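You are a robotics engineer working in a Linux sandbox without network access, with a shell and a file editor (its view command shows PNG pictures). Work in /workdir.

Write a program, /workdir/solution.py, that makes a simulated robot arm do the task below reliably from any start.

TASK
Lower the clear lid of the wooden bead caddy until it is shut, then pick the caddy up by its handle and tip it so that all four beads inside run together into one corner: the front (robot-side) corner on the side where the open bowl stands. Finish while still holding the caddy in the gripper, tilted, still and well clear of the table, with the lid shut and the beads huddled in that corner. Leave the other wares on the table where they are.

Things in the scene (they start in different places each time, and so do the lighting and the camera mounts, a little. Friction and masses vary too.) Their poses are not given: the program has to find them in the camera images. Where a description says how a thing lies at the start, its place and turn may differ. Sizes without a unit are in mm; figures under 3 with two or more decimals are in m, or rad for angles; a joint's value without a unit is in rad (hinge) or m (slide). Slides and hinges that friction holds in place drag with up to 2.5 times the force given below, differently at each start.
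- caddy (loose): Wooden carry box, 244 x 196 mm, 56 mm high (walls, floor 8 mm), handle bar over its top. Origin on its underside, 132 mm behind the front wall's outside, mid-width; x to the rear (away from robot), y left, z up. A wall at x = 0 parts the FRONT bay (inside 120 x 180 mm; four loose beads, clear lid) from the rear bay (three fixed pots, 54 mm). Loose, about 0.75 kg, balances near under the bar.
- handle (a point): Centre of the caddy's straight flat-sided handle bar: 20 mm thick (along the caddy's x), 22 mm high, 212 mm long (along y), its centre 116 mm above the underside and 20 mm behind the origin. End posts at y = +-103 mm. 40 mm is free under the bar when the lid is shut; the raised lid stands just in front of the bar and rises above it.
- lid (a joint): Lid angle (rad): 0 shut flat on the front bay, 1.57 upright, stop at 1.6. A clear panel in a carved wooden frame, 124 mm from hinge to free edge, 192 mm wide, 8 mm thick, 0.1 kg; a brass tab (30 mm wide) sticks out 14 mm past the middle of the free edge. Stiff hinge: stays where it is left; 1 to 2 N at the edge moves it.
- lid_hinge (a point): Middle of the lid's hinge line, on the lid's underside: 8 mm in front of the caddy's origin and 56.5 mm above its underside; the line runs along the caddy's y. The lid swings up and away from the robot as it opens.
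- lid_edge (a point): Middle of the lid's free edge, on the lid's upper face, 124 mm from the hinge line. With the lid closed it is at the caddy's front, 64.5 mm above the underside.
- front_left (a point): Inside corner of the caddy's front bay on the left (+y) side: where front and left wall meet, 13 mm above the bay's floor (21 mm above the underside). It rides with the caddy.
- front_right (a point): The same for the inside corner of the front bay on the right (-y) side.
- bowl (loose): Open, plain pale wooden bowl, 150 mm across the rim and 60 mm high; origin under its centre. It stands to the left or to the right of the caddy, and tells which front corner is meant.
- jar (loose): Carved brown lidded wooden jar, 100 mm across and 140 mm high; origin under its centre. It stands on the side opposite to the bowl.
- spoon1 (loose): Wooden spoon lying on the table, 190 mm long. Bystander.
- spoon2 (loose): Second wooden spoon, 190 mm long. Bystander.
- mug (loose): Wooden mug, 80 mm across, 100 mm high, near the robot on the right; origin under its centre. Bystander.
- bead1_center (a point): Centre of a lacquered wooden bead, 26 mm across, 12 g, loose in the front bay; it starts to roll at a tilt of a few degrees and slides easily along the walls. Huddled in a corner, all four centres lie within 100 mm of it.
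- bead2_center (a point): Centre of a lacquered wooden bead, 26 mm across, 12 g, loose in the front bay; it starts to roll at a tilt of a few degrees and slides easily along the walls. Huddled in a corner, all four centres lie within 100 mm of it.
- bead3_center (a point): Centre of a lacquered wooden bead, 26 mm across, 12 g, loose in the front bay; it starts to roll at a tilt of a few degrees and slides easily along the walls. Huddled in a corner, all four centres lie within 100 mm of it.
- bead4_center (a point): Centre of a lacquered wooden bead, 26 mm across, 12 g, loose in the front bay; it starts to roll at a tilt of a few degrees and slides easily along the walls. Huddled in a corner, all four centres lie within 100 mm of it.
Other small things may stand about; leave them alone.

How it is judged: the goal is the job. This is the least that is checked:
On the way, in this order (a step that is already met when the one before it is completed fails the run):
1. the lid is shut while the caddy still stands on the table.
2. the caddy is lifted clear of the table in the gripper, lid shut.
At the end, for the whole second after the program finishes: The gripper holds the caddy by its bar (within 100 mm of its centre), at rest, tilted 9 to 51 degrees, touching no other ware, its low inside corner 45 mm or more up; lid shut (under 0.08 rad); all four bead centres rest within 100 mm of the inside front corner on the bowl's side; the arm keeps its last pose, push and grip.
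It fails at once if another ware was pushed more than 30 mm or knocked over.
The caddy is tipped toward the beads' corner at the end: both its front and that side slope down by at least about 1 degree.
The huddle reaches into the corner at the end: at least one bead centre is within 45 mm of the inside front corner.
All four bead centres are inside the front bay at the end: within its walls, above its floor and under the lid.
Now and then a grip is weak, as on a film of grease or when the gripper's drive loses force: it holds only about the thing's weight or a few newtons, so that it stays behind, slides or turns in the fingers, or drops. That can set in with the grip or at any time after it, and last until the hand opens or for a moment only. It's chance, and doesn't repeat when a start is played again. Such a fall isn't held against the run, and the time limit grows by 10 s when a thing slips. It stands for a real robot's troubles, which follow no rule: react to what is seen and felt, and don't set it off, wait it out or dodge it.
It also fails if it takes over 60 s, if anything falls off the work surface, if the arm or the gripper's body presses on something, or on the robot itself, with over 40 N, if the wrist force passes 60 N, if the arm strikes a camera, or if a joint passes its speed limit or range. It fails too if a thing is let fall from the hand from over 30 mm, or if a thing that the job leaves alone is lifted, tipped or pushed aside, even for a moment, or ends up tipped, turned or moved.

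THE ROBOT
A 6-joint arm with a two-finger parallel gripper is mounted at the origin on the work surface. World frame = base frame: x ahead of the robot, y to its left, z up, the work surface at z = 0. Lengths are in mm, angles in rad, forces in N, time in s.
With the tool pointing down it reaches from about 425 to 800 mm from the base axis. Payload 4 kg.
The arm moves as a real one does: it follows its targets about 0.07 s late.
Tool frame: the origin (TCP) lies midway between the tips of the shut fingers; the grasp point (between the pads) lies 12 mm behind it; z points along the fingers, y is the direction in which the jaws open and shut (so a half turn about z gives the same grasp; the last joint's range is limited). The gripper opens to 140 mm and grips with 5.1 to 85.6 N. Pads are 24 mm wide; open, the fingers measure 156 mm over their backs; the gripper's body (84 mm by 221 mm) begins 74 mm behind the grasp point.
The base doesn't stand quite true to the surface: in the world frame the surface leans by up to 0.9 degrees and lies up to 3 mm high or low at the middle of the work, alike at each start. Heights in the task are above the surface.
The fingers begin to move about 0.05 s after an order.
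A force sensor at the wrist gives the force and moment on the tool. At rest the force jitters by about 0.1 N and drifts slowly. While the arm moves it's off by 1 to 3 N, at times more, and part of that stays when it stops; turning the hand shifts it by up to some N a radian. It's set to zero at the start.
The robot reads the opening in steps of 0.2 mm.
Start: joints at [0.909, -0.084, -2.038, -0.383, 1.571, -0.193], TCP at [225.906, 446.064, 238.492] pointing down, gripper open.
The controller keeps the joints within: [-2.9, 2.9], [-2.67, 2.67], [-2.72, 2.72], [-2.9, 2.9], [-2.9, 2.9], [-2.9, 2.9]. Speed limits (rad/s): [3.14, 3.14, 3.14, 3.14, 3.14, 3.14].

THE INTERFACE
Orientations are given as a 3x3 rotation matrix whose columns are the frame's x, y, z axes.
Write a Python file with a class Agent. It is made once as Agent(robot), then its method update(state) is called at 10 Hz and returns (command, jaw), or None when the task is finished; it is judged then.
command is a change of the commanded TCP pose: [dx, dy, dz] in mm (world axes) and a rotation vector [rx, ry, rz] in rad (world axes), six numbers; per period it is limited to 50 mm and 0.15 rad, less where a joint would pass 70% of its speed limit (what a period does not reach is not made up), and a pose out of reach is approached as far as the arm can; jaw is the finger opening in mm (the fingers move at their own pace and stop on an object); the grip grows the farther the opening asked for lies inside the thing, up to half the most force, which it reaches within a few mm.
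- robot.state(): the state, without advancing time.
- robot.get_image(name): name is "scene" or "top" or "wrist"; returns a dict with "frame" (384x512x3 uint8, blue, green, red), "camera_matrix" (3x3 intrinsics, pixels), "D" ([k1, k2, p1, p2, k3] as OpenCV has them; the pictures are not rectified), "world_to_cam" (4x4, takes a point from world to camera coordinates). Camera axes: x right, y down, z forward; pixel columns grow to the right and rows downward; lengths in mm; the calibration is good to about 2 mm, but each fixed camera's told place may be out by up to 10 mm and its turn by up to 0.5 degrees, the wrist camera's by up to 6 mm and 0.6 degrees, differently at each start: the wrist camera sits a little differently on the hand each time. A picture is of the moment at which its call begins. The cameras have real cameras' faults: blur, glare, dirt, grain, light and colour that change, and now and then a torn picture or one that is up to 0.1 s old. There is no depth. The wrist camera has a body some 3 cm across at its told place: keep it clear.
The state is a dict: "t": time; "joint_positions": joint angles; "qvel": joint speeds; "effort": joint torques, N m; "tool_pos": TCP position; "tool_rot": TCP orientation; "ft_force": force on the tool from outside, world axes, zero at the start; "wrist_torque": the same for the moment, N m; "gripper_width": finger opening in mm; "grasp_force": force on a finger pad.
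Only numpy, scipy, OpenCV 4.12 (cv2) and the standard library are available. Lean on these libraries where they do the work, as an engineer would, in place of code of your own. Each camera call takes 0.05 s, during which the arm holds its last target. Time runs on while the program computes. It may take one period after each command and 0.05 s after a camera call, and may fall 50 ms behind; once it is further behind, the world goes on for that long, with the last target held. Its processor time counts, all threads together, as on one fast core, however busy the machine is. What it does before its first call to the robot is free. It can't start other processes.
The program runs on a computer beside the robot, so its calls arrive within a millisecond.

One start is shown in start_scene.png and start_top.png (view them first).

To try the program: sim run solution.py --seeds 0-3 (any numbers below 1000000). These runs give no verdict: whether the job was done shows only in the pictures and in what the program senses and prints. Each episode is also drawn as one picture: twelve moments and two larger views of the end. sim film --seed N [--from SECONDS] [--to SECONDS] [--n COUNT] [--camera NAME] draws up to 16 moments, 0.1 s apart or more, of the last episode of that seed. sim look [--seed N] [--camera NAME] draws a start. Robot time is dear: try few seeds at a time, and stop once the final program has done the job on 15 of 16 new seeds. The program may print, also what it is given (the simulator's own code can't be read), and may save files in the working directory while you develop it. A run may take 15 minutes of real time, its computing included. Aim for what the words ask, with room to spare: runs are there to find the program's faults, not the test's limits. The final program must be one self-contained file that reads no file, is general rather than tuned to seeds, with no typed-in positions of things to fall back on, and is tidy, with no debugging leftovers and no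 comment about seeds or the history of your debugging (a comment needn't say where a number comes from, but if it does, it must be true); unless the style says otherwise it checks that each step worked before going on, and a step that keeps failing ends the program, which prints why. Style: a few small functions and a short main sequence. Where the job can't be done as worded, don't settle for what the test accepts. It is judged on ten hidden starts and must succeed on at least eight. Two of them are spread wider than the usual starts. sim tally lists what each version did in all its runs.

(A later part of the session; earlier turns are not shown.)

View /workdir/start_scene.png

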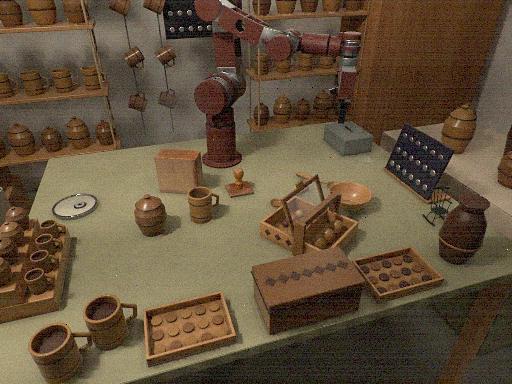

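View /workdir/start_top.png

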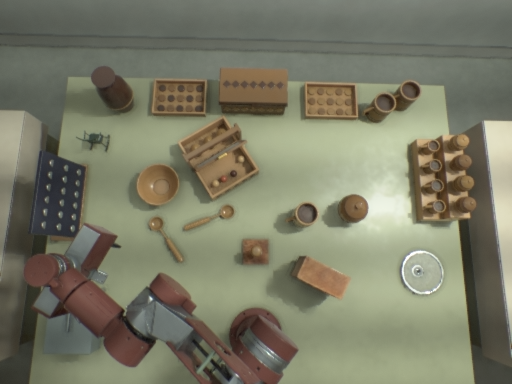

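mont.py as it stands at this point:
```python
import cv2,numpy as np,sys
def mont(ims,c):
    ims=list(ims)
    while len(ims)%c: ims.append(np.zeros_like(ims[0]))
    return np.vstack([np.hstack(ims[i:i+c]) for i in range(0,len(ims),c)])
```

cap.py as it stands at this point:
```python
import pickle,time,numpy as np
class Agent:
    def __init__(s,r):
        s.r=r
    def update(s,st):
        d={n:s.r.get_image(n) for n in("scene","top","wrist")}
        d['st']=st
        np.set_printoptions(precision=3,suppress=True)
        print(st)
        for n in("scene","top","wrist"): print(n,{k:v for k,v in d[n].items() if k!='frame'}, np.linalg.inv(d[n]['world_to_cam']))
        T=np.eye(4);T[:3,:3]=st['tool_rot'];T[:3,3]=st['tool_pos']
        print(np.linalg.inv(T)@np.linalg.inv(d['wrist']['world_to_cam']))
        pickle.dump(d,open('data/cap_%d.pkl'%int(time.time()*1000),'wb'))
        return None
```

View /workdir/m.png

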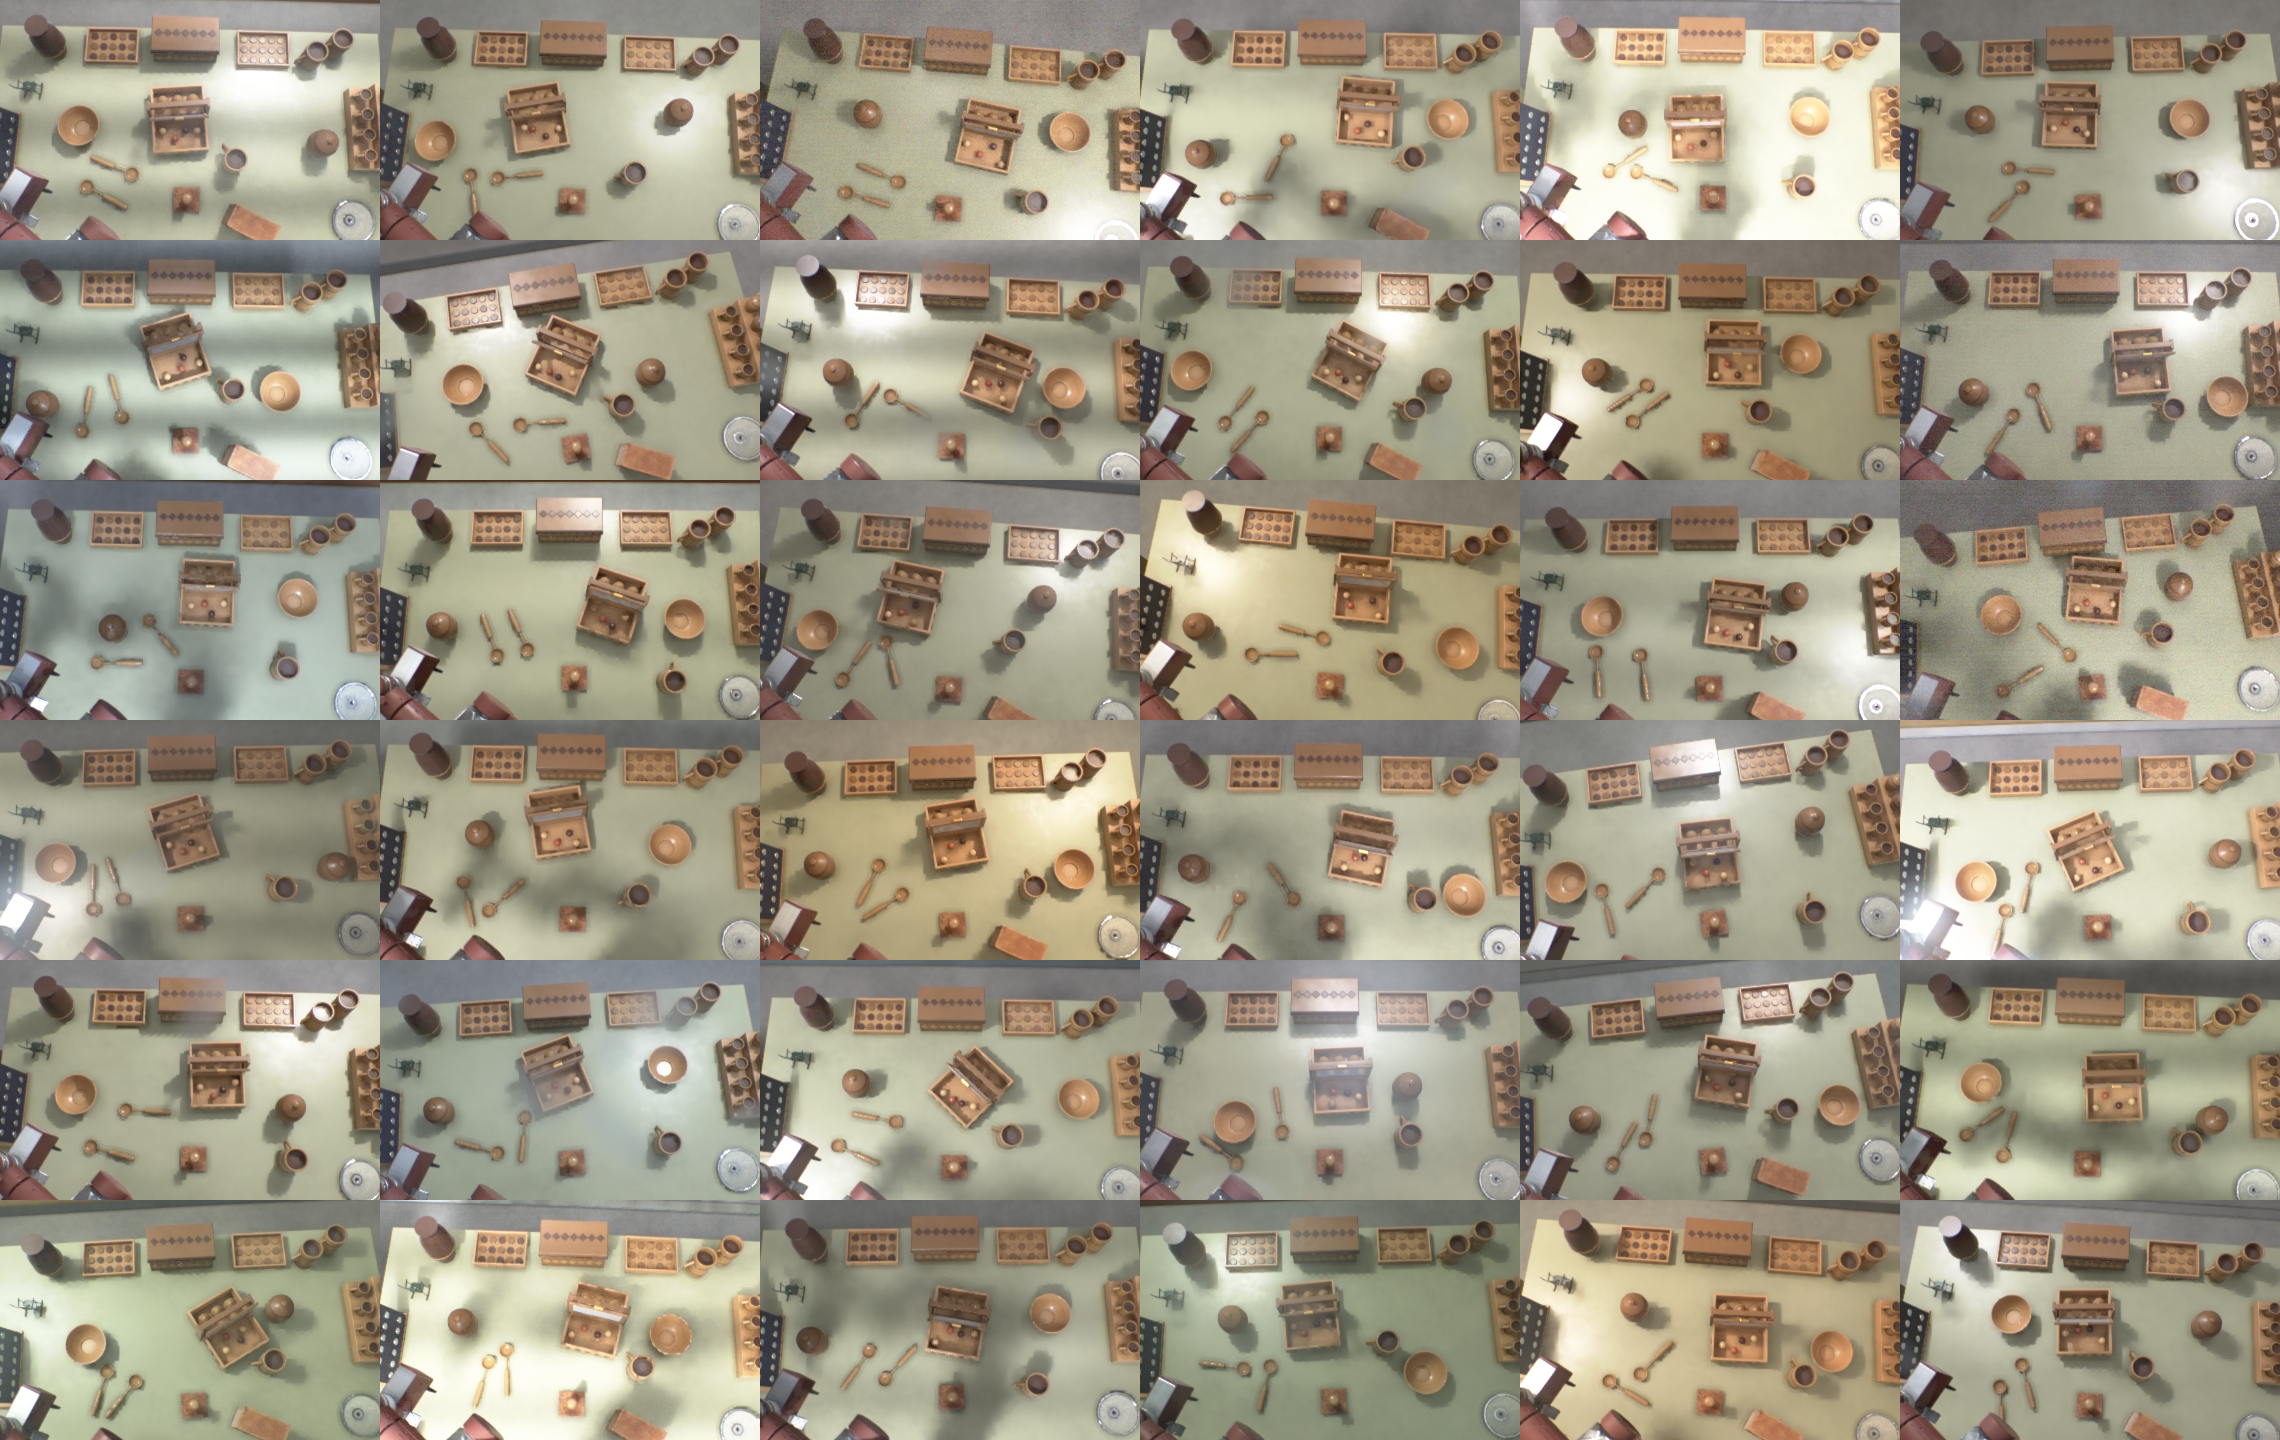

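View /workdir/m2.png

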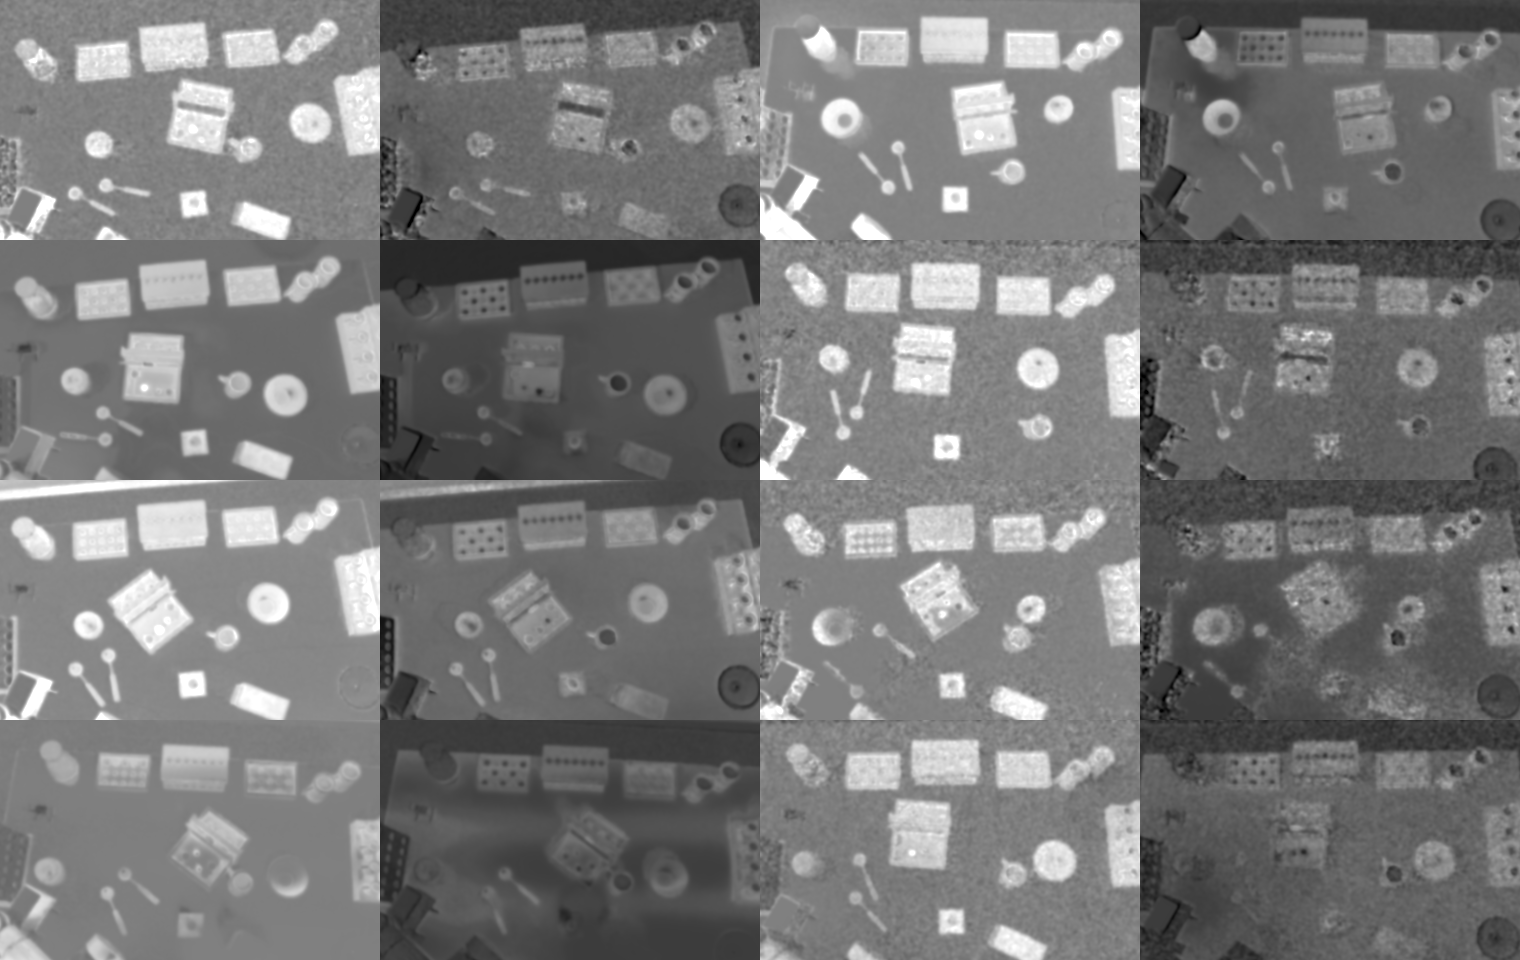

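```bash
cd /workdir; cat > coarse.py <<'E'
import cv2,numpy as np
CELL=4.0
X0,X1,Y1=330,930,620
def project(view,pts):
    T=view['world_to_cam']; p=pts.reshape(-1,3)@T[:3,:3].T+T[:3,3]
    x,y=p[:,0]/p[:,2],p[:,1]/p[:,2]
    k1,k2,p1,p2,k3=view['D']; r=x*x+y*y; g=1+r*(k1+r*(k2+r*k3))
    K=view['camera_matrix']
    return np.stack([K[0,0]*(x*g+2*p1*x*y+p2*(r+2*x*x))+K[0,2],K[1,1]*(y*g+p1*(r+2*y*y)+2*p2*x*y)+K[1,2]],-1).reshape(*pts.shape[:-1],2)
def woodmap(view,z):
    gx,gy=np.meshgrid(np.arange(X0,X1,CELL),np.arange(-Y1,Y1,CELL),indexing='ij')
    uv=project(view,np.dstack([gx,gy,np.full_like(gx,z)])).astype('f4')
    L=np.log(cv2.GaussianBlur(view['frame'].astype('f4'),(0,0),1)+8)
    w=cv2.remap(L@np.float32([-.2,-.8,1]),uv,None,cv2.INTER_LINEAR,borderMode=cv2.BORDER_REPLICATE)
    lo,hi=np.percentile(w,[40,90])
    return np.clip((w-lo)/(0.6*(hi-lo)),0,1).astype('f4'),gx,gy
def match(w,inside,ring):
    return cv2.filter2D(w,-1,(inside/inside.sum()-ring/ring.sum()).astype('f4'))
def coarse(view):
    w,gx,gy=woodmap(view,50)
    a,b=np.mgrid[-48:49,-48:49]*CELL
    best=(-9,)
    for yaw in np.radians(np.arange(-75,76,5)):
        c,s=np.cos(yaw),np.sin(yaw)
        d=np.maximum(abs(c*a+s*b)-124,abs(-s*a+c*b)-100)
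        sc=match(w,(d<0)&(d>-40),(d>0)&(d<24))
        i=np.unravel_index(sc.argmax(),sc.shape)
        if sc[i]>best[0]: best=(sc[i],gx[i],gy[i],yaw)
    _,x,y,yaw=best
    r=np.hypot(a,b)-75
    sc=match(w,(r<0)&(r>-16),(r>0)&(r<16))
    sc[np.hypot(gx-x,gy-y)<170]=0
    out=[]
    for sg in(1,-1):
        m=np.where((sg*(gy-y)>100)&(gx<830)&(gx>400),sc,0); i=np.unravel_index(m.argmax(),m.shape); out.append((m[i],gx[i],gy[i]))
    return best,out,w
if __name__=='__main__':
    import pickle,glob,time
    from mont import mont
    v=pickle.load(open(sorted(glob.glob('data/cap*'))[0],'rb'))['top']
    ims=[]
    for s in range(2,50):
        v['frame']=cv2.imread('tops/%d.png'%s); t=time.time()
        b,o,w=coarse(v); print(s,np.round(b,2),np.round(o,2).tolist(),round(time.time()-t,3))
        im=cv2.cvtColor((w*200).astype('u1'),cv2.COLOR_GRAY2BGR)
        px=lambda x,y:(int((y+Y1)/CELL),int((x-X0)/CELL))
        c,sn=np.cos(b[3]),np.sin(b[3])
        cv2.polylines(im,[np.array([px(b[1]+c*p-sn*q,b[2]+sn*p+c*q) for p,q in[(122,98),(122,-98),(-122,-98),(-122,98)]])],True,(0,0,255))
        k=max(o); cv2.circle(im,px(*k[1:]),19,(0,255,0)); k=min(o); cv2.circle(im,px(*k[1:]),19,(255,0,0))
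        ims.append(im[::-1,::-1])
    cv2.imwrite('m.png',mont(ims,6))
E
python3 coarse.py
```

View /workdir/m.png

```text
2 [ 6.80e-01  5.94e+02 -2.80e+01 -2.60e-01] [[0.31, 818.0, 372.0], [0.68, 550.0, -420.0]] 0.253
3 [7.60e-01 9.26e+02 2.60e+02 0.00e+00] [[0.68, 606.0, 412.0], [0.32, 622.0, -368.0]] 0.208
4 [ 6.80e-01  5.82e+02 -7.20e+01 -3.50e-01] [[0.68, 662.0, 268.0], [0.32, 530.0, -616.0]] 0.212
5 [ 7.50e-01  5.58e+02  1.44e+02 -9.00e-02] [[0.28, 822.0, 372.0], [0.73, 434.0, -320.0]] 0.207
6 [6.50e-01 9.02e+02 3.00e+02 0.00e+00] [[0.34, 582.0, 452.0], [0.7, 534.0, -304.0]] 0.207
7 [ 6.60e-01  6.26e+02  1.00e+02 -6.10e-01] [[0.6, 626.0, 416.0], [0.29, 806.0, -292.0]] 0.198
8 [  0.68 546.   160.     0.61] [[0.3, 826.0, 596.0], [0.69, 554.0, -272.0]] 0.191
9 [7.00e-01 5.86e+02 5.60e+01 5.20e-01] [[0.63, 498.0, 440.0], [0.29, 626.0, -608.0]] 0.186
10 [7.40e-01 9.26e+02 3.00e+02 0.00e+00] [[0.29, 522.0, 428.0], [0.66, 610.0, -332.0]] 0.196
11 [7.00e-01 9.26e+02 2.60e+02 0.00e+00] [[0.32, 466.0, 540.0], [0.46, 426.0, -328.0]] 0.191
12 [  0.68 622.   -16.     0.  ] [[0.64, 446.0, 508.0], [0.31, 582.0, -292.0]] 0.198
13 [ 7.1e-01  6.1e+02  1.2e+02 -9.0e-02] [[0.17, 534.0, 516.0], [0.63, 486.0, -360.0]] 0.199
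14 [  0.71 586.    56.     0.  ] [[0.5, 582.0, 424.0], [0.44, 610.0, -620.0]] 0.196
15 [7.30e-01 9.26e+02 2.68e+02 0.00e+00] [[0.6, 522.0, 504.0], [0.4, 422.0, -620.0]] 0.191
16 [ 7.80e-01  5.14e+02 -1.20e+02 -2.60e-01] [[0.3, 602.0, 332.0], [0.76, 518.0, -416.0]] 0.191
17 [6.70e-01 9.26e+02 2.76e+02 0.00e+00] [[0.32, 494.0, 468.0], [0.61, 566.0, -416.0]] 0.191
18 [8.20e-01 9.26e+02 2.68e+02 0.00e+00] [[0.14, 486.0, 564.0], [0.65, 574.0, -348.0]] 0.196
19 [ 6.90e-01  6.02e+02  8.40e+01 -9.00e-02] [[0.32, 614.0, 400.0], [0.76, 570.0, -348.0]] 0.188
20 [7.00e-01 9.26e+02 3.16e+02 0.00e+00] [[0.31, 414.0, 548.0], [0.75, 450.0, -300.0]] 0.198
21 [ 6.40e-01  6.46e+02 -6.20e+02  0.00e+00] [[0.65, 506.0, 404.0], [0.0, 330.0, -620.0]] 0.195
22 [ 6.4e-01  5.3e+02 -1.6e+02 -4.4e-01] [[0.32, 526.0, 432.0], [0.61, 458.0, -388.0]] 0.188
23 [ 7.50e-01  5.74e+02 -6.00e+01 -5.20e-01] [[0.53, 566.0, 524.0], [0.45, 606.0, -620.0]] 0.193
24 [  0.65 606.   -76.     0.  ] [[0.3, 570.0, 408.0], [0.64, 590.0, -320.0]] 0.193
25 [   0.81  570.   -168.      0.  ] [[0.29, 498.0, 420.0], [0.61, 422.0, -464.0]] 0.192
26 [7.40e-01 9.26e+02 2.84e+02 0.00e+00] [[0.08, 458.0, 552.0], [0.74, 570.0, -380.0]] 0.196
27 [7.90e-01 9.26e+02 2.80e+02 0.00e+00] [[0.31, 522.0, 464.0], [0.68, 490.0, -396.0]] 0.197
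28 [ 6.40e-01  5.98e+02  1.52e+02 -2.60e-01] [[0.64, 486.0, 496.0], [0.38, 790.0, -276.0]] 0.195
29 [7.00e-01 9.26e+02 2.40e+02 0.00e+00] [[0.34, 518.0, 476.0], [0.33, 562.0, -68.0]] 0.196
30 [ 6.80e-01  5.22e+02 -7.60e+01 -1.70e-01] [[0.61, 534.0, 408.0], [0.42, 590.0, -620.0]] 0.189
31 [   0.71  594.   -620.      0.  ] [[0.73, 538.0, 336.0], [0.0, 330.0, -620.0]] 0.204
32 [7.70e-01 9.26e+02 3.12e+02 0.00e+00] [[0.69, 514.0, 500.0], [0.4, 642.0, -620.0]] 0.203
33 [6.90e-01 9.26e+02 2.80e+02 0.00e+00] [[0.1, 610.0, 384.0], [0.58, 550.0, -352.0]] 0.205
34 [ 6.80e-01  6.02e+02 -8.00e+00  1.70e-01] [[0.32, 522.0, 472.0], [0.76, 450.0, -424.0]] 0.209
35 [ 6.40e-01  5.46e+02 -1.00e+02 -2.60e-01] [[0.33, 514.0, 492.0], [0.35, 414.0, -616.0]] 0.197
36 [ 8.40e-01  9.26e+02 -2.08e+02  0.00e+00] [[0.49, 438.0, 532.0], [0.32, 618.0, -372.0]] 0.189
37 [7.00e-01 5.42e+02 3.20e+01 4.40e-01] [[0.73, 442.0, 424.0], [0.33, 526.0, -456.0]] 0.162
38 [7.30e-01 9.26e+02 2.72e+02 0.00e+00] [[0.58, 542.0, 432.0], [0.36, 434.0, -620.0]] 0.193
39 [7.00e-01 6.14e+02 6.00e+01 3.50e-01] [[0.32, 506.0, 476.0], [0.8, 622.0, -348.0]] 0.189
40 [  0.72 550.   -64.    -0.87] [[0.29, 598.0, 336.0], [0.68, 490.0, -444.0]] 0.19
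41 [ 7.10e-01  9.02e+02 -2.80e+02  0.00e+00] [[0.44, 430.0, 352.0], [0.41, 622.0, -620.0]] 0.187
42 [ 6.70e-01  9.26e+02 -2.16e+02  0.00e+00] [[0.48, 826.0, 616.0], [0.66, 466.0, -444.0]] 0.19
43 [7.50e-01 9.26e+02 2.84e+02 0.00e+00] [[0.56, 590.0, 412.0], [0.34, 410.0, -620.0]] 0.203
44 [ 6.7e-01  5.5e+02 -1.2e+02  5.2e-01] [[0.78, 506.0, 392.0], [0.44, 638.0, -620.0]] 0.201
45 [7.30e-01 9.26e+02 2.68e+02 0.00e+00] [[0.31, 602.0, 388.0], [0.61, 510.0, -348.0]] 0.207
46 [8.00e-01 9.26e+02 3.00e+02 0.00e+00] [[0.32, 542.0, 500.0], [0.67, 590.0, -356.0]] 0.215
47 [  0.69 602.    80.     0.  ] [[0.25, 574.0, 380.0], [0.31, 458.0, -616.0]] 0.207
48 [  0.66 546.   -92.     0.  ] [[0.29, 654.0, 268.0], [0.64, 446.0, -416.0]] 0.208
49 [  0.69 574.    36.     0.  ] [[0.73, 614.0, 300.0], [0.31, 522.0, -420.0]] 0.207
```

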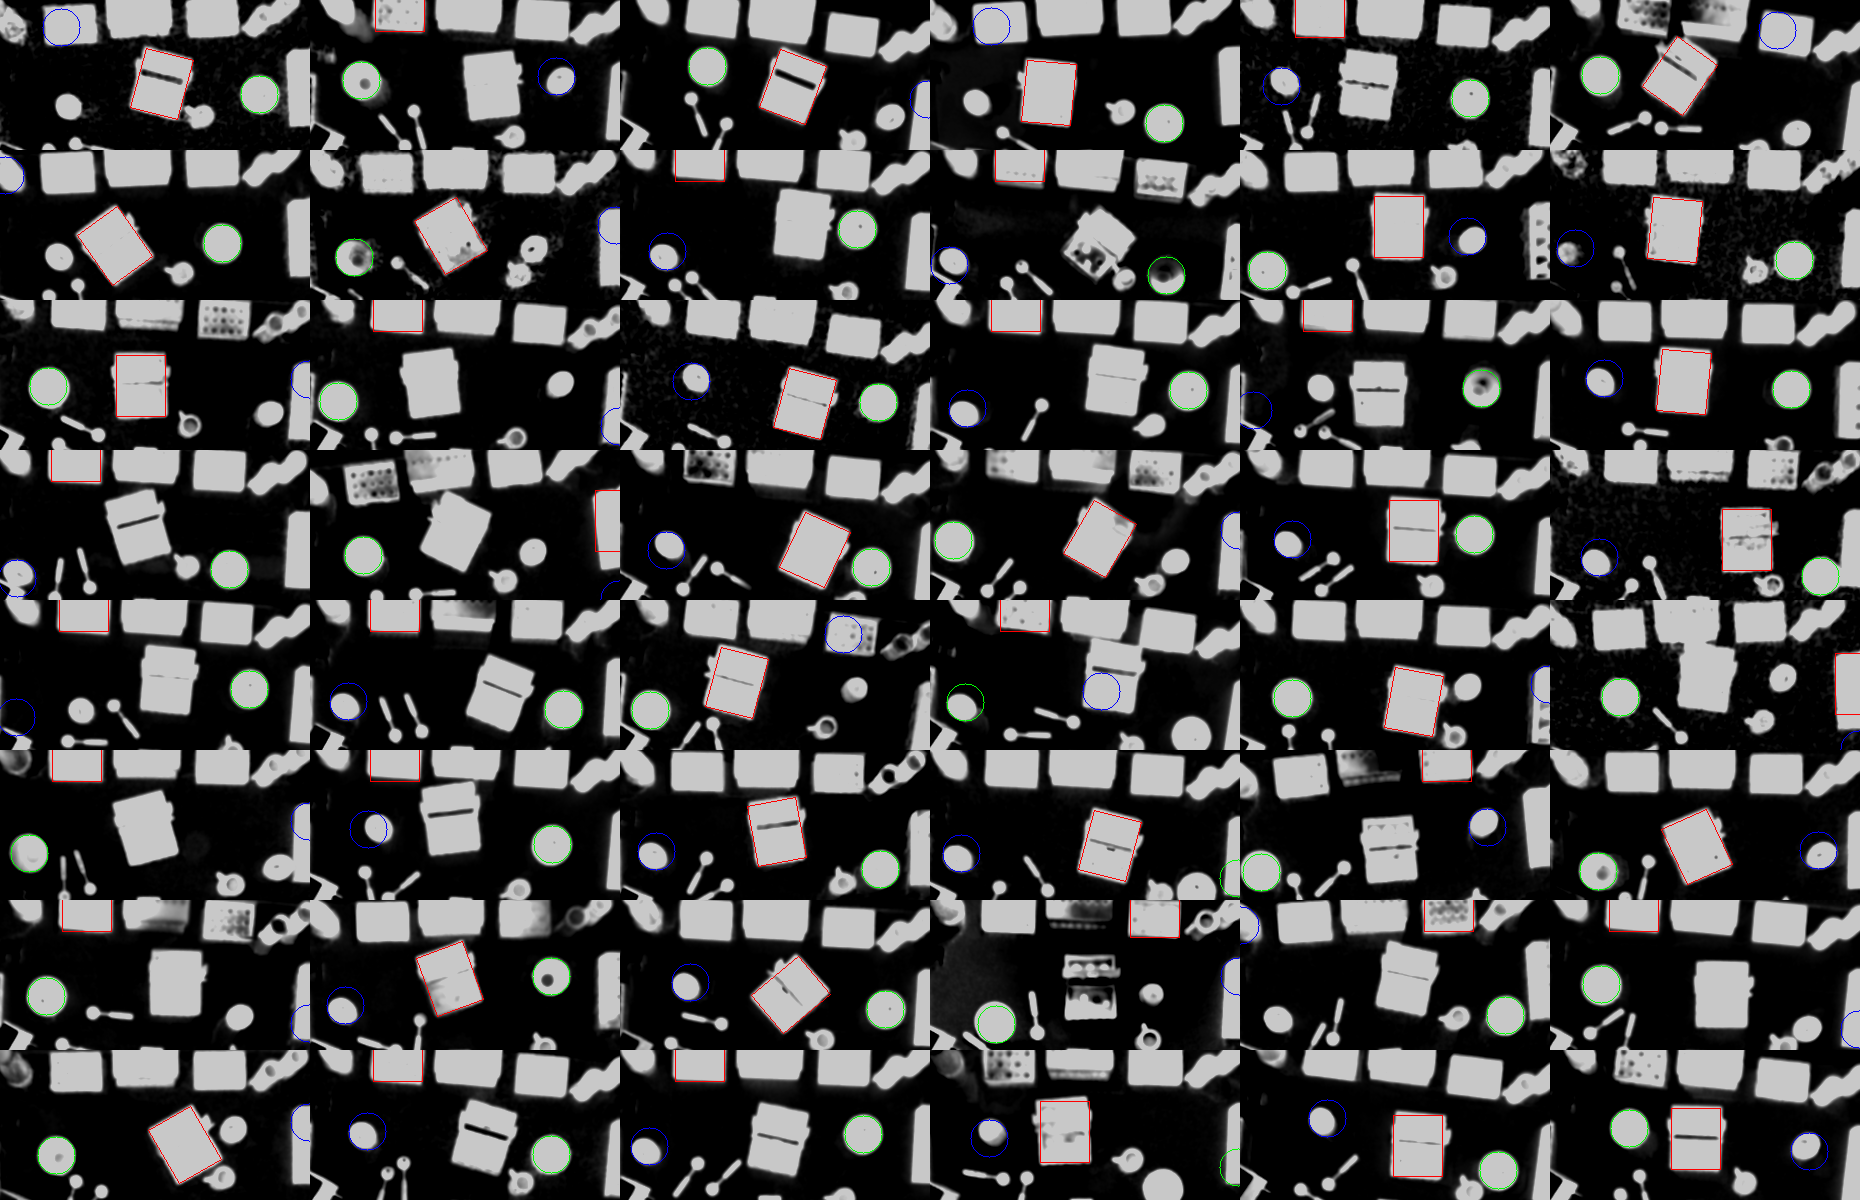

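```bash
cd /workdir; python3 - <<'E'
s=open('coarse.py').read()
s=s.replace("X0,X1,Y1=330,930,620","X0,X1,Y1=250,950,720").replace("CELL=4.0","CELL=5.0").replace("-48:49,-48:49","-38:39,-38:39")
s=s.replace(".astype('f4'))\ndef coarse",".astype('f4'),borderType=cv2.BORDER_CONSTANT)\ndef coarse")
s=s.replace("        i=np.unravel_index(sc.argmax()","        sc[(np.hypot(gx,gy)>800)|(abs(gy)>450)]=0\n        i=np.unravel_index(sc.argmax()")
s=s.replace("(w-lo)/(0.6*(hi-lo))","(w-lo)/(0.45*(hi-lo))").replace("&(gx<830)&(gx>400)","&(gx<830)").replace(",19,",",15,")
s=s.replace("import pickle,","np.set_printoptions(suppress=True);import pickle,")
open('coarse.py','w').write(s)
E
python3 coarse.py
python3 - <<'E'
s=open('/workdir/coarse.py').read().split("if __name__")[0]
s+='''
import pickle,time
from scipy.spatial.transform import Rotation as Rot
def down(yaw,side):
    c,s=np.cos(yaw),np.sin(yaw); x=side*np.array([-s,c,0]); z=np.array([0,0,-1.])
    return np.column_stack([x,np.cross(z,x),z])
class Agent:
    def __init__(s,r):
        s.r=r; s.g=s.main(); s.jaw=140; s.log=[]; s.views=[]
    def update(s,st):
        s.st=st; s.log.append(st)
        return next(s.g,None)
    def move(s,p,R,v=300,w=1.1):
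        p0,R0=s.p,s.R; rv=Rot.from_matrix(R@R0.T).as_rotvec()
        n=int(np.ceil(15*max(np.linalg.norm(p-p0)/v,np.linalg.norm(rv)/w,.2)))
        u=np.linspace(0,1,n+1); u=u*u*(3-2*u)
        for d in np.diff(u): yield np.r_[(p-p0)*d,rv*d],s.jaw
        s.p,s.R=p,R
        for i in range(5):
            yield np.zeros(6),s.jaw
            print(round(s.st['t'],2),np.round(s.st['tool_pos']-p,1),np.round(Rot.from_matrix(s.st['tool_rot']@R.T).as_rotvec(),4),np.round(s.st['joint_positions'],2),np.round(s.st['ft_force'],1))
    def snap(s,*names):
        for n in names:
            st=s.r.state(); v=s.r.get_image(n); v['st']=st; v['name']=n; s.views.append(v)
    def main(s):
        s.p,s.R=s.st['tool_pos'],s.st['tool_rot']
        s.snap('top','scene','wrist','top')
        (sc,x,y,yaw),o,_=coarse(s.views[0]); side=1 if o[0]>o[1] else -1
        print(sc,x,y,yaw,o)
        ax=np.array([np.cos(yaw),np.sin(yaw),0])
        yield from s.move(s.p+[0,0,40],s.R)
        yield from s.move(np.array([x,y,270]),down(yaw,side))
        s.snap('wrist','wrist','scene')
        s.jaw=0
        yield from s.move(np.array([x,y,230])+ax*50,down(yaw,side))
        s.snap('wrist','scene')
        yield from s.move(np.array([x,y,230])-ax*100,down(yaw,side))
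        s.snap('wrist')
        pickle.dump(dict(views=s.views,log=s.log,coarse=(x,y,yaw),side=side),open('data/hov_%d.pkl'%int(time.time()*1000),'wb'))
'''
open('/workdir/cap2.py','w').write(s)
E
sim run cap2.py --seeds 2-3; sim run cap2.py --seeds 11
```

View /workdir/m.png

```text
2 [  0.63 595.   -25.    -0.26] [[0.32, 815.0, 375.0], [0.61, 550.0, -420.0]] 0.254
3 [   0.62  590.   -105.      0.09] [[0.61, 610.0, 415.0], [0.45, 610.0, -650.0]] 0.179
4 [  0.63 580.   -70.    -0.35] [[0.61, 660.0, 265.0], [0.33, 480.0, -450.0]] 0.183
5 [  0.69 560.   145.    -0.09] [[0.32, 825.0, 585.0], [0.66, 435.0, -320.0]] 0.188
6 [  0.59 585.   105.    -0.17] [[0.37, 585.0, 450.0], [0.63, 535.0, -305.0]] 0.182
7 [  0.61 625.   100.    -0.61] [[0.54, 630.0, 420.0], [0.44, 535.0, -650.0]] 0.197
8 [  0.62 550.   165.     0.61] [[0.33, 825.0, 590.0], [0.62, 555.0, -270.0]] 0.177
9 [  0.7  585.    55.     0.52] [[0.71, 495.0, 440.0], [0.29, 625.0, -605.0]] 0.181
10 [   0.55  625.   -105.     -0.09] [[0.31, 520.0, 430.0], [0.58, 610.0, -330.0]] 0.184
11 [  0.69 550.   -55.    -0.7 ] [[0.4, 465.0, 540.0], [0.5, 425.0, -330.0]] 0.176
12 [  0.59 615.   -15.     0.  ] [[0.58, 445.0, 510.0], [0.34, 585.0, -295.0]] 0.186
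13 [  0.65 610.   120.    -0.09] [[0.2, 535.0, 520.0], [0.55, 485.0, -360.0]] 0.182
14 [  0.64 580.    55.     0.09] [[0.47, 585.0, 425.0], [0.31, 495.0, -445.0]] 0.183
15 [  0.63 595.   130.     0.09] [[0.52, 525.0, 505.0], [0.35, 595.0, -650.0]] 0.179
16 [   0.74  515.   -120.     -0.26] [[0.33, 600.0, 330.0], [0.71, 515.0, -415.0]] 0.181
17 [   0.55  610.   -120.     -0.09] [[0.33, 495.0, 470.0], [0.54, 565.0, -420.0]] 0.181
18 [  0.63 560.    60.     0.  ] [[0.35, 315.0, 645.0], [0.69, 575.0, -350.0]] 0.182
19 [  0.63 600.    80.    -0.09] [[0.35, 615.0, 400.0], [0.71, 570.0, -350.0]] 0.186
20 [  0.56 625.    70.     0.26] [[0.37, 415.0, 555.0], [0.7, 450.0, -300.0]] 0.182
21 [  0.57 590.    35.    -0.44] [[0.59, 505.0, 405.0], [0.31, 500.0, -290.0]] 0.182
22 [   0.57  530.   -155.     -0.35] [[0.35, 530.0, 435.0], [0.53, 460.0, -390.0]] 0.192
23 [  0.72 575.   -60.    -0.52] [[0.47, 570.0, 525.0], [0.3, 505.0, -350.0]] 0.215
24 [  0.58 600.   -75.    -0.09] [[0.32, 570.0, 410.0], [0.56, 590.0, -320.0]] 0.181
25 [   0.76  570.   -170.      0.  ] [[0.37, 315.0, 645.0], [0.58, 420.0, -465.0]] 0.189
26 [  0.62 605.   -50.    -0.09] [[0.25, 505.0, 280.0], [0.69, 570.0, -380.0]] 0.183
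27 [   0.68  555.   -140.     -0.35] [[0.33, 520.0, 465.0], [0.63, 490.0, -395.0]] 0.187
28 [  0.57 600.   150.    -0.26] [[0.57, 490.0, 500.0], [0.38, 535.0, -650.0]] 0.229
29 [   0.51  605.   -105.     -0.09] [[0.36, 515.0, 475.0], [0.57, 380.0, -430.0]] 0.234
30 [  0.62 525.   -75.    -0.17] [[0.54, 535.0, 415.0], [0.29, 785.0, -495.0]] 0.222
31 [  0.58 610.    -5.    -0.09] [[0.66, 535.0, 335.0], [0.32, 630.0, -295.0]] 0.156
32 [  0.57 605.    35.     0.26] [[0.77, 515.0, 500.0], [0.31, 465.0, -650.0]] 0.197
33 [  0.48 630.    40.     0.  ] [[0.33, 625.0, 325.0], [0.52, 550.0, -355.0]] 0.202
34 [  0.63 600.   -10.     0.17] [[0.34, 520.0, 470.0], [0.73, 450.0, -425.0]] 0.205
35 [   0.58  550.   -100.     -0.26] [[0.36, 510.0, 495.0], [0.59, 360.0, -450.0]] 0.202
36 [  0.71 530.    20.     0.09] [[0.47, 450.0, 540.0], [0.35, 650.0, -340.0]] 0.197
37 [  0.65 540.    35.     0.44] [[0.69, 445.0, 425.0], [0.37, 440.0, -650.0]] 0.188
38 [  0.65 600.   -85.     0.  ] [[0.52, 545.0, 435.0], [0.36, 610.0, -650.0]] 0.23
39 [  0.7  610.    60.     0.35] [[0.34, 505.0, 475.0], [0.79, 620.0, -345.0]] 0.219
40 [  0.68 550.   -65.    -0.79] [[0.32, 595.0, 335.0], [0.61, 490.0, -445.0]] 0.214
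41 [  0.54 575.   -25.     0.  ] [[0.44, 430.0, 350.0], [0.33, 440.0, -650.0]] 0.184
42 [  0.61 605.   -45.    -0.17] [[0.34, 470.0, 450.0], [0.58, 465.0, -445.0]] 0.184
43 [  0.57 560.   -65.     0.  ] [[0.49, 590.0, 415.0], [0.37, 585.0, -650.0]] 0.22
44 [   0.61  550.   -120.      0.52] [[0.75, 505.0, 390.0], [0.33, 440.0, -260.0]] 0.207
45 [  0.57 575.   -75.    -0.26] [[0.33, 600.0, 390.0], [0.54, 510.0, -350.0]] 0.223
46 [  0.61 575.   -15.    -0.17] [[0.35, 540.0, 500.0], [0.61, 590.0, -355.0]] 0.18
47 [  0.65 605.    85.     0.09] [[0.34, 320.0, 595.0], [0.55, 370.0, -320.0]] 0.193
48 [  0.6  550.   -95.    -0.09] [[0.32, 655.0, 270.0], [0.57, 445.0, -420.0]] 0.185
49 [  0.62 580.    35.     0.  ] [[0.68, 615.0, 300.0], [0.38, 560.0, -650.0]] 0.189
seed 2: ran (9.5 s)
  peaks (forces smoothed over 0.04 s; joint_speed as a share of its limit): {'wrist_N': 2.74, 'joint_speed': 0.32}
  printed:
    0.5941465 605.0 -50.0 -0.3490658503988659 [(np.float32(0.29741648), np.float64(550.0), np.float64(305.0)), (np.float32(0.54546654), np.float64(540.0), np.float64(-445.0))]
    0.6 [2.1 2.7 5.1] [ 0.0098 -0.0075  0.0001] [ 0.91 -0.13 -1.94 -0.24  1.57 -0.19] [0.2 0.2 1.7]
    0.7 [1.6 1.9 3.2] [ 0.006  -0.0047 -0.0001] [ 0.91 -0.13 -1.95 -0.24  1.57 -0.19] [ 0.4  0.  -1.3]
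    0.8 [1.9 2.3 3.7] [ 0.0071 -0.0055 -0.    ] [ 0.91 -0.13 -1.95 -0.24  1.57 -0.19] [-0.1 -0.3  0.2]
    0.9 [2.1 2.7 4.1] [ 0.0078 -0.006   0.    ] [ 0.91 -0.13 -1.94 -0.24  1.57 -0.19] [-0.1 -0.2 -0. ]
    1.0 [2.6 3.2 5.1] [ 0.0095 -0.0074 -0.0001] [ 0.91 -0.13 -1.94 -0.24  1.57 -0.19] [-0.  -0.   0.4]
    5.3 [2.8 3.9 5.7] [-0.012   0.0075  0.0003] [-0.23  0.23 -1.57 -0.23  1.56  1.69] [-0.7  0.1 -0.2]
    5.4 [2.8 3.9 5.7] [-0.012   0.0076  0.0002] [-0.23  0.23 -1.57 -0.23  1.56  1.69] [-0.8  0.1  0.1]
    5.5 [2.8 3.9 5.7] [-0.012   0.0075  0.0002] [-0.23  0.23 -1.57 -0.23  1.56  1.69] [-0.9 -0.   0.1]
    5.6 [2.8 3.8 5.8] [-0.012   0.0073  0.0001] [-0.23  0.23 -1.57 -0.23  1.56  1.69] [-0.7  0.2  0.1]
    5.7 [2.9 3.9 5.8] [-0.012   0.0072  0.0002] [-0.23  0.23 -1.57 -0.23  1.56  1.69] [-0.6  0.   0.4]
    6.35 [1.5 3.4 1. ] [-0.0101  0.016  -0.0014] [-0.24  0.42 -1.46 -0.3   1.56  1.68] [-0.2 -0.1 -2. ]
    6.45 [3.1 3.7 5.3] [-0.0118  0.0077 -0.0003] [-0.24  0.42 -1.46 -0.3   1.56  1.68] [-0.3  0.3  1.1]
    6.55 [3.2 3.2 6.6] [-0.0126  0.0058 -0.0009] [-0.24  0.41 -1.46 -0.3   1.56  1.68] [-0.5 -0.5 -0.2]
    6.65 [3.2 3.5 6.6] [-0.0123  0.0058 -0.0003] [-0.24  0.41 -1.46 -0.3   1.56  1.68] [-0.7 -0.1 -0.5]
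    6.75 [3.2 3.4 6.6] [-0.0124  0.0058 -0.0004] [-0.24  0.41 -1.46 -0.3   1.56  1.68] [-0.2 -0.  -0.2]
    7.75 [3.1 4.2 8.4] [-0.013   0.0024  0.0014] [-0.2  -0.03 -1.99 -0.39  1.56  1.72] [-0.3  0.7 -0.3]
    7.85 [3.  3.9 7. ] [-0.0126  0.005   0.0008] [-0.2  -0.03 -1.99 -0.39  1.56  1.72] [-0.6 -0.2 -0.1]
    7.95 [2.8 3.8 5.9] [-0.0123  0.0073  0.0004] [-0.2  -0.03 -1.99 -0.39  1.56  1.72] [-0.5 -0.6 -0. ]
    8.05 [2.8 4.  5.8] [-0.0121  0.0073  0.0006] [-0.2  -0.03 -1.99 -0.39  1.56  1.72] [-0.2 -0.   0.2]
    8.15 [2.9 3.9 5.8] [-0.0122  0.0073  0.0005] [-0.2  -0.03 -1.99 -0.39  1.56  1.72] [-0.1  0.   0.3]
seed 3: ran (8.6 s)
  peaks (forces smoothed over 0.04 s; joint_speed as a share of its limit): {'wrist_N': 2.74, 'joint_speed': 0.3}
  printed:
    0.6423757 580.0 -95.0 0.17453292519943295 [(np.float32(0.65768117), np.float64(565.0), np.float64(420.0)), (np.float32(0.36526948), np.float64(460.0), np.float64(-650.0))]
    0.6 [2.1 2.7 5.1] [ 0.0097 -0.0076  0.0001] [ 0.91 -0.13 -1.94 -0.24  1.57 -0.19] [-0.2  0.1  1.6]
    0.7 [1.7 1.9 3.2] [ 0.006  -0.0048 -0.0002] [ 0.91 -0.13 -1.95 -0.24  1.57 -0.19] [ 0.1 -0.6 -1.4]
    0.8 [1.9 2.4 3.8] [ 0.0071 -0.0056  0.    ] [ 0.91 -0.13 -1.95 -0.24  1.57 -0.19] [ 0.1 -0.2 -0.9]
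    0.9 [2.1 2.7 4.2] [ 0.0077 -0.006   0.    ] [ 0.91 -0.13 -1.94 -0.24  1.57 -0.19] [-0.   0.1 -1. ]
    1.0 [2.6 3.2 5.1] [ 0.0095 -0.0075 -0.0001] [ 0.91 -0.13 -1.94 -0.24  1.57 -0.19] [ 0.1 -0.2 -0.7]
    4.4 [2.8 3.9 5.7] [ 0.0142 -0.      0.0002] [-0.32  0.17 -1.65 -0.24  1.58 -2.07] [-0.5 -0.5 -0.2]
    4.5 [2.8 4.1 5.7] [0.0142 0.     0.0005] [-0.32  0.17 -1.65 -0.24  1.58 -2.07] [-0.8 -0.2 -0.3]
    4.6 [2.8 4.  5.7] [0.0142 0.     0.0004] [-0.32  0.17 -1.65 -0.24  1.58 -2.07] [-0.5 -0.5 -0. ]
    4.7 [2.8 3.9 5.8] [ 0.0142 -0.0001  0.0004] [-0.32  0.17 -1.65 -0.24  1.58 -2.07] [-0.6 -0.   0. ]
    4.8 [2.9 4.  5.8] [ 0.0142 -0.0002  0.0005] [-0.32  0.17 -1.65 -0.24  1.58 -2.07] [-0.6 -0.1 -0.5]
    5.45 [1.6 3.8 1.3] [0.0169 0.0081 0.0001] [-0.29  0.35 -1.55 -0.32  1.58 -2.03] [ 0.3 -0.1 -2.1]
    5.55 [3.1 3.4 5.4] [ 0.0144  0.0001 -0.0002] [-0.29  0.35 -1.55 -0.33  1.58 -2.03] [ 0.4 -0.4 -0.2]
    5.65 [3.2 3.5 6.5] [ 0.014  -0.0015 -0.0002] [-0.29  0.35 -1.55 -0.33  1.58 -2.03] [ 0.2 -0.1 -0.5]
    5.75 [3.2 3.5 6.6] [ 0.0139 -0.0017 -0.0002] [-0.29  0.35 -1.55 -0.33  1.58 -2.03] [ 0.2 -0.1 -0.4]
    5.85 [3.2 3.6 6.6] [ 0.0139 -0.0015 -0.    ] [-0.29  0.35 -1.55 -0.33  1.58 -2.03] [ 0.1 -0.1 -0.7]
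    6.85 [3.3 3.8 8.4] [ 0.0114 -0.0053 -0.    ] [-0.42 -0.1  -2.05 -0.38  1.58 -2.17] [-0.7 -0.2 -0.7]
    6.95 [3.1 3.9 7.1] [ 0.0126 -0.0027  0.0004] [-0.42 -0.09 -2.05 -0.38  1.58 -2.17] [-0.2  0.1 -0.7]
    7.05 [2.9 4.  5.9] [ 0.0136 -0.0004  0.0004] [-0.42 -0.09 -2.05 -0.38  1.58 -2.17] [-0.1 -0.3 -0.4]
    7.15 [2.9 4.  5.8] [ 0.0138 -0.0002  0.0005] [-0.42 -0.09 -2.05 -0.38  1.58 -2.17] [-0.  -0.5 -0.6]
    7.25 [3.  3.9 5.9] [ 0.0139 -0.0004  0.0004] [-0.42 -0.09 -2.05 -0.38  1.58 -2.17] [ 0.1 -0.5 -0.5]
seed 2 drawn, picture: /workdir/pics/film_4_2.png
seed 3 drawn, picture: /workdir/pics/film_4_3.png
2 run
seed 11: ran (9.4 s)
  peaks (forces smoothed over 0.04 s; joint_speed as a share of its limit): {'wrist_N': 7.43, 'joint_speed': 0.5}
  printed:
    0.6951359 555.0 -50.0 -0.6108652381980153 [(np.float32(0.41048485), np.float64(415.0), np.float64(540.0)), (np.float32(0.5169832), np.float64(455.0), np.float64(-335.0))]
    0.6 [2.1 2.7 5.1] [ 0.0096 -0.0075  0.0001] [ 0.91 -0.13 -1.94 -0.24  1.57 -0.19] [-0.1  0.1  2.1]
    0.7 [1.7 1.9 3.2] [ 0.006  -0.0048 -0.0001] [ 0.91 -0.13 -1.95 -0.24  1.57 -0.19] [ 0.1 -0.9 -1.2]
    0.8 [1.9 2.4 3.8] [ 0.0072 -0.0056 -0.    ] [ 0.91 -0.13 -1.95 -0.24  1.57 -0.19] [-0.1 -0.5  0.3]
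    0.9 [2.1 2.7 4.1] [ 0.0077 -0.006   0.    ] [ 0.91 -0.13 -1.94 -0.24  1.57 -0.19] [ 0.1 -0.4  0.2]
    1.0 [2.6 3.2 5. ] [ 0.0093 -0.0073 -0.0001] [ 0.91 -0.13 -1.94 -0.24  1.57 -0.19] [-0.  -0.2  0.5]
    5.2 [-151.2  374.3    6.5] [-0.1903 -0.2151 -0.5633] [ 0.63 -0.02 -1.87 -0.26  1.29 -2.9 ] [0.  0.4 0.2]
    5.3 [-151.2  374.2    6.5] [-0.1905 -0.2153 -0.5635] [ 0.63 -0.02 -1.87 -0.26  1.29 -2.9 ] [0.2 0.4 0.1]
    5.4 [-151.2  374.2    6.4] [-0.1906 -0.2152 -0.5635] [ 0.63 -0.02 -1.87 -0.26  1.29 -2.9 ] [0.3 0.2 0.3]
    5.5 [-151.3  374.2    6.4] [-0.1906 -0.2151 -0.5635] [ 0.63 -0.02 -1.87 -0.26  1.29 -2.9 ] [-0.1  0.4 -0. ]
    5.6 [-151.2  374.2    6.4] [-0.1906 -0.2152 -0.5635] [ 0.63 -0.02 -1.87 -0.26  1.29 -2.9 ] [-0.   0.2  0.1]
    6.25 [-165.9  393.2    3.9] [-0.2095 -0.2218 -0.5979] [ 0.6   0.08 -1.91 -0.39  1.27 -2.9 ] [ 0.8 -0.3 -1.4]
    6.35 [-165.3  394.1    6. ] [-0.2056 -0.2249 -0.5979] [ 0.6   0.08 -1.91 -0.4   1.27 -2.9 ] [-0.1  0.2  0.2]
    6.45 [-165.3  394.     6.3] [-0.2053 -0.2252 -0.5981] [ 0.6   0.08 -1.91 -0.4   1.27 -2.9 ] [-0.2  0.4  0.3]
    6.55 [-165.1  393.9    6.4] [-0.2052 -0.2255 -0.5984] [ 0.6   0.08 -1.91 -0.39  1.27 -2.9 ] [0.3 0.4 0.4]
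    6.65 [-165.2  394.     6.4] [-0.205  -0.2254 -0.5981] [ 0.6   0.08 -1.91 -0.4   1.27 -2.9 ] [-0.   0.8  0.1]
    7.65 [-166.   394.6    7.2] [-0.2036 -0.2261 -0.5959] [ 0.87  0.04 -1.89 -0.25  1.29 -2.61] [-0.4  0.9  0.4]
    7.75 [-165.4  393.9    6.6] [-0.2051 -0.2258 -0.5978] [ 0.87  0.04 -1.89 -0.25  1.29 -2.61] [0.4 0.2 0.1]
    7.85 [-165.1  393.8    6.5] [-0.2054 -0.2257 -0.5985] [ 0.87  0.04 -1.89 -0.25  1.29 -2.61] [ 0.6  0.3 -0.3]
    7.95 [-165.   393.8    6.4] [-0.2054 -0.2255 -0.5986] [ 0.87  0.04 -1.89 -0.25  1.29 -2.61] [ 0.3  0.5 -0.2]
    8.05 [-165.   393.8    6.4] [-0.2054 -0.2254 -0.5988] [ 0.87  0.04 -1.89 -0.25  1.29 -2.61] [ 0.2  0.3 -0.1]
seed 11 drawn, picture: /workdir/pics/film_5_11.png
1 run
```

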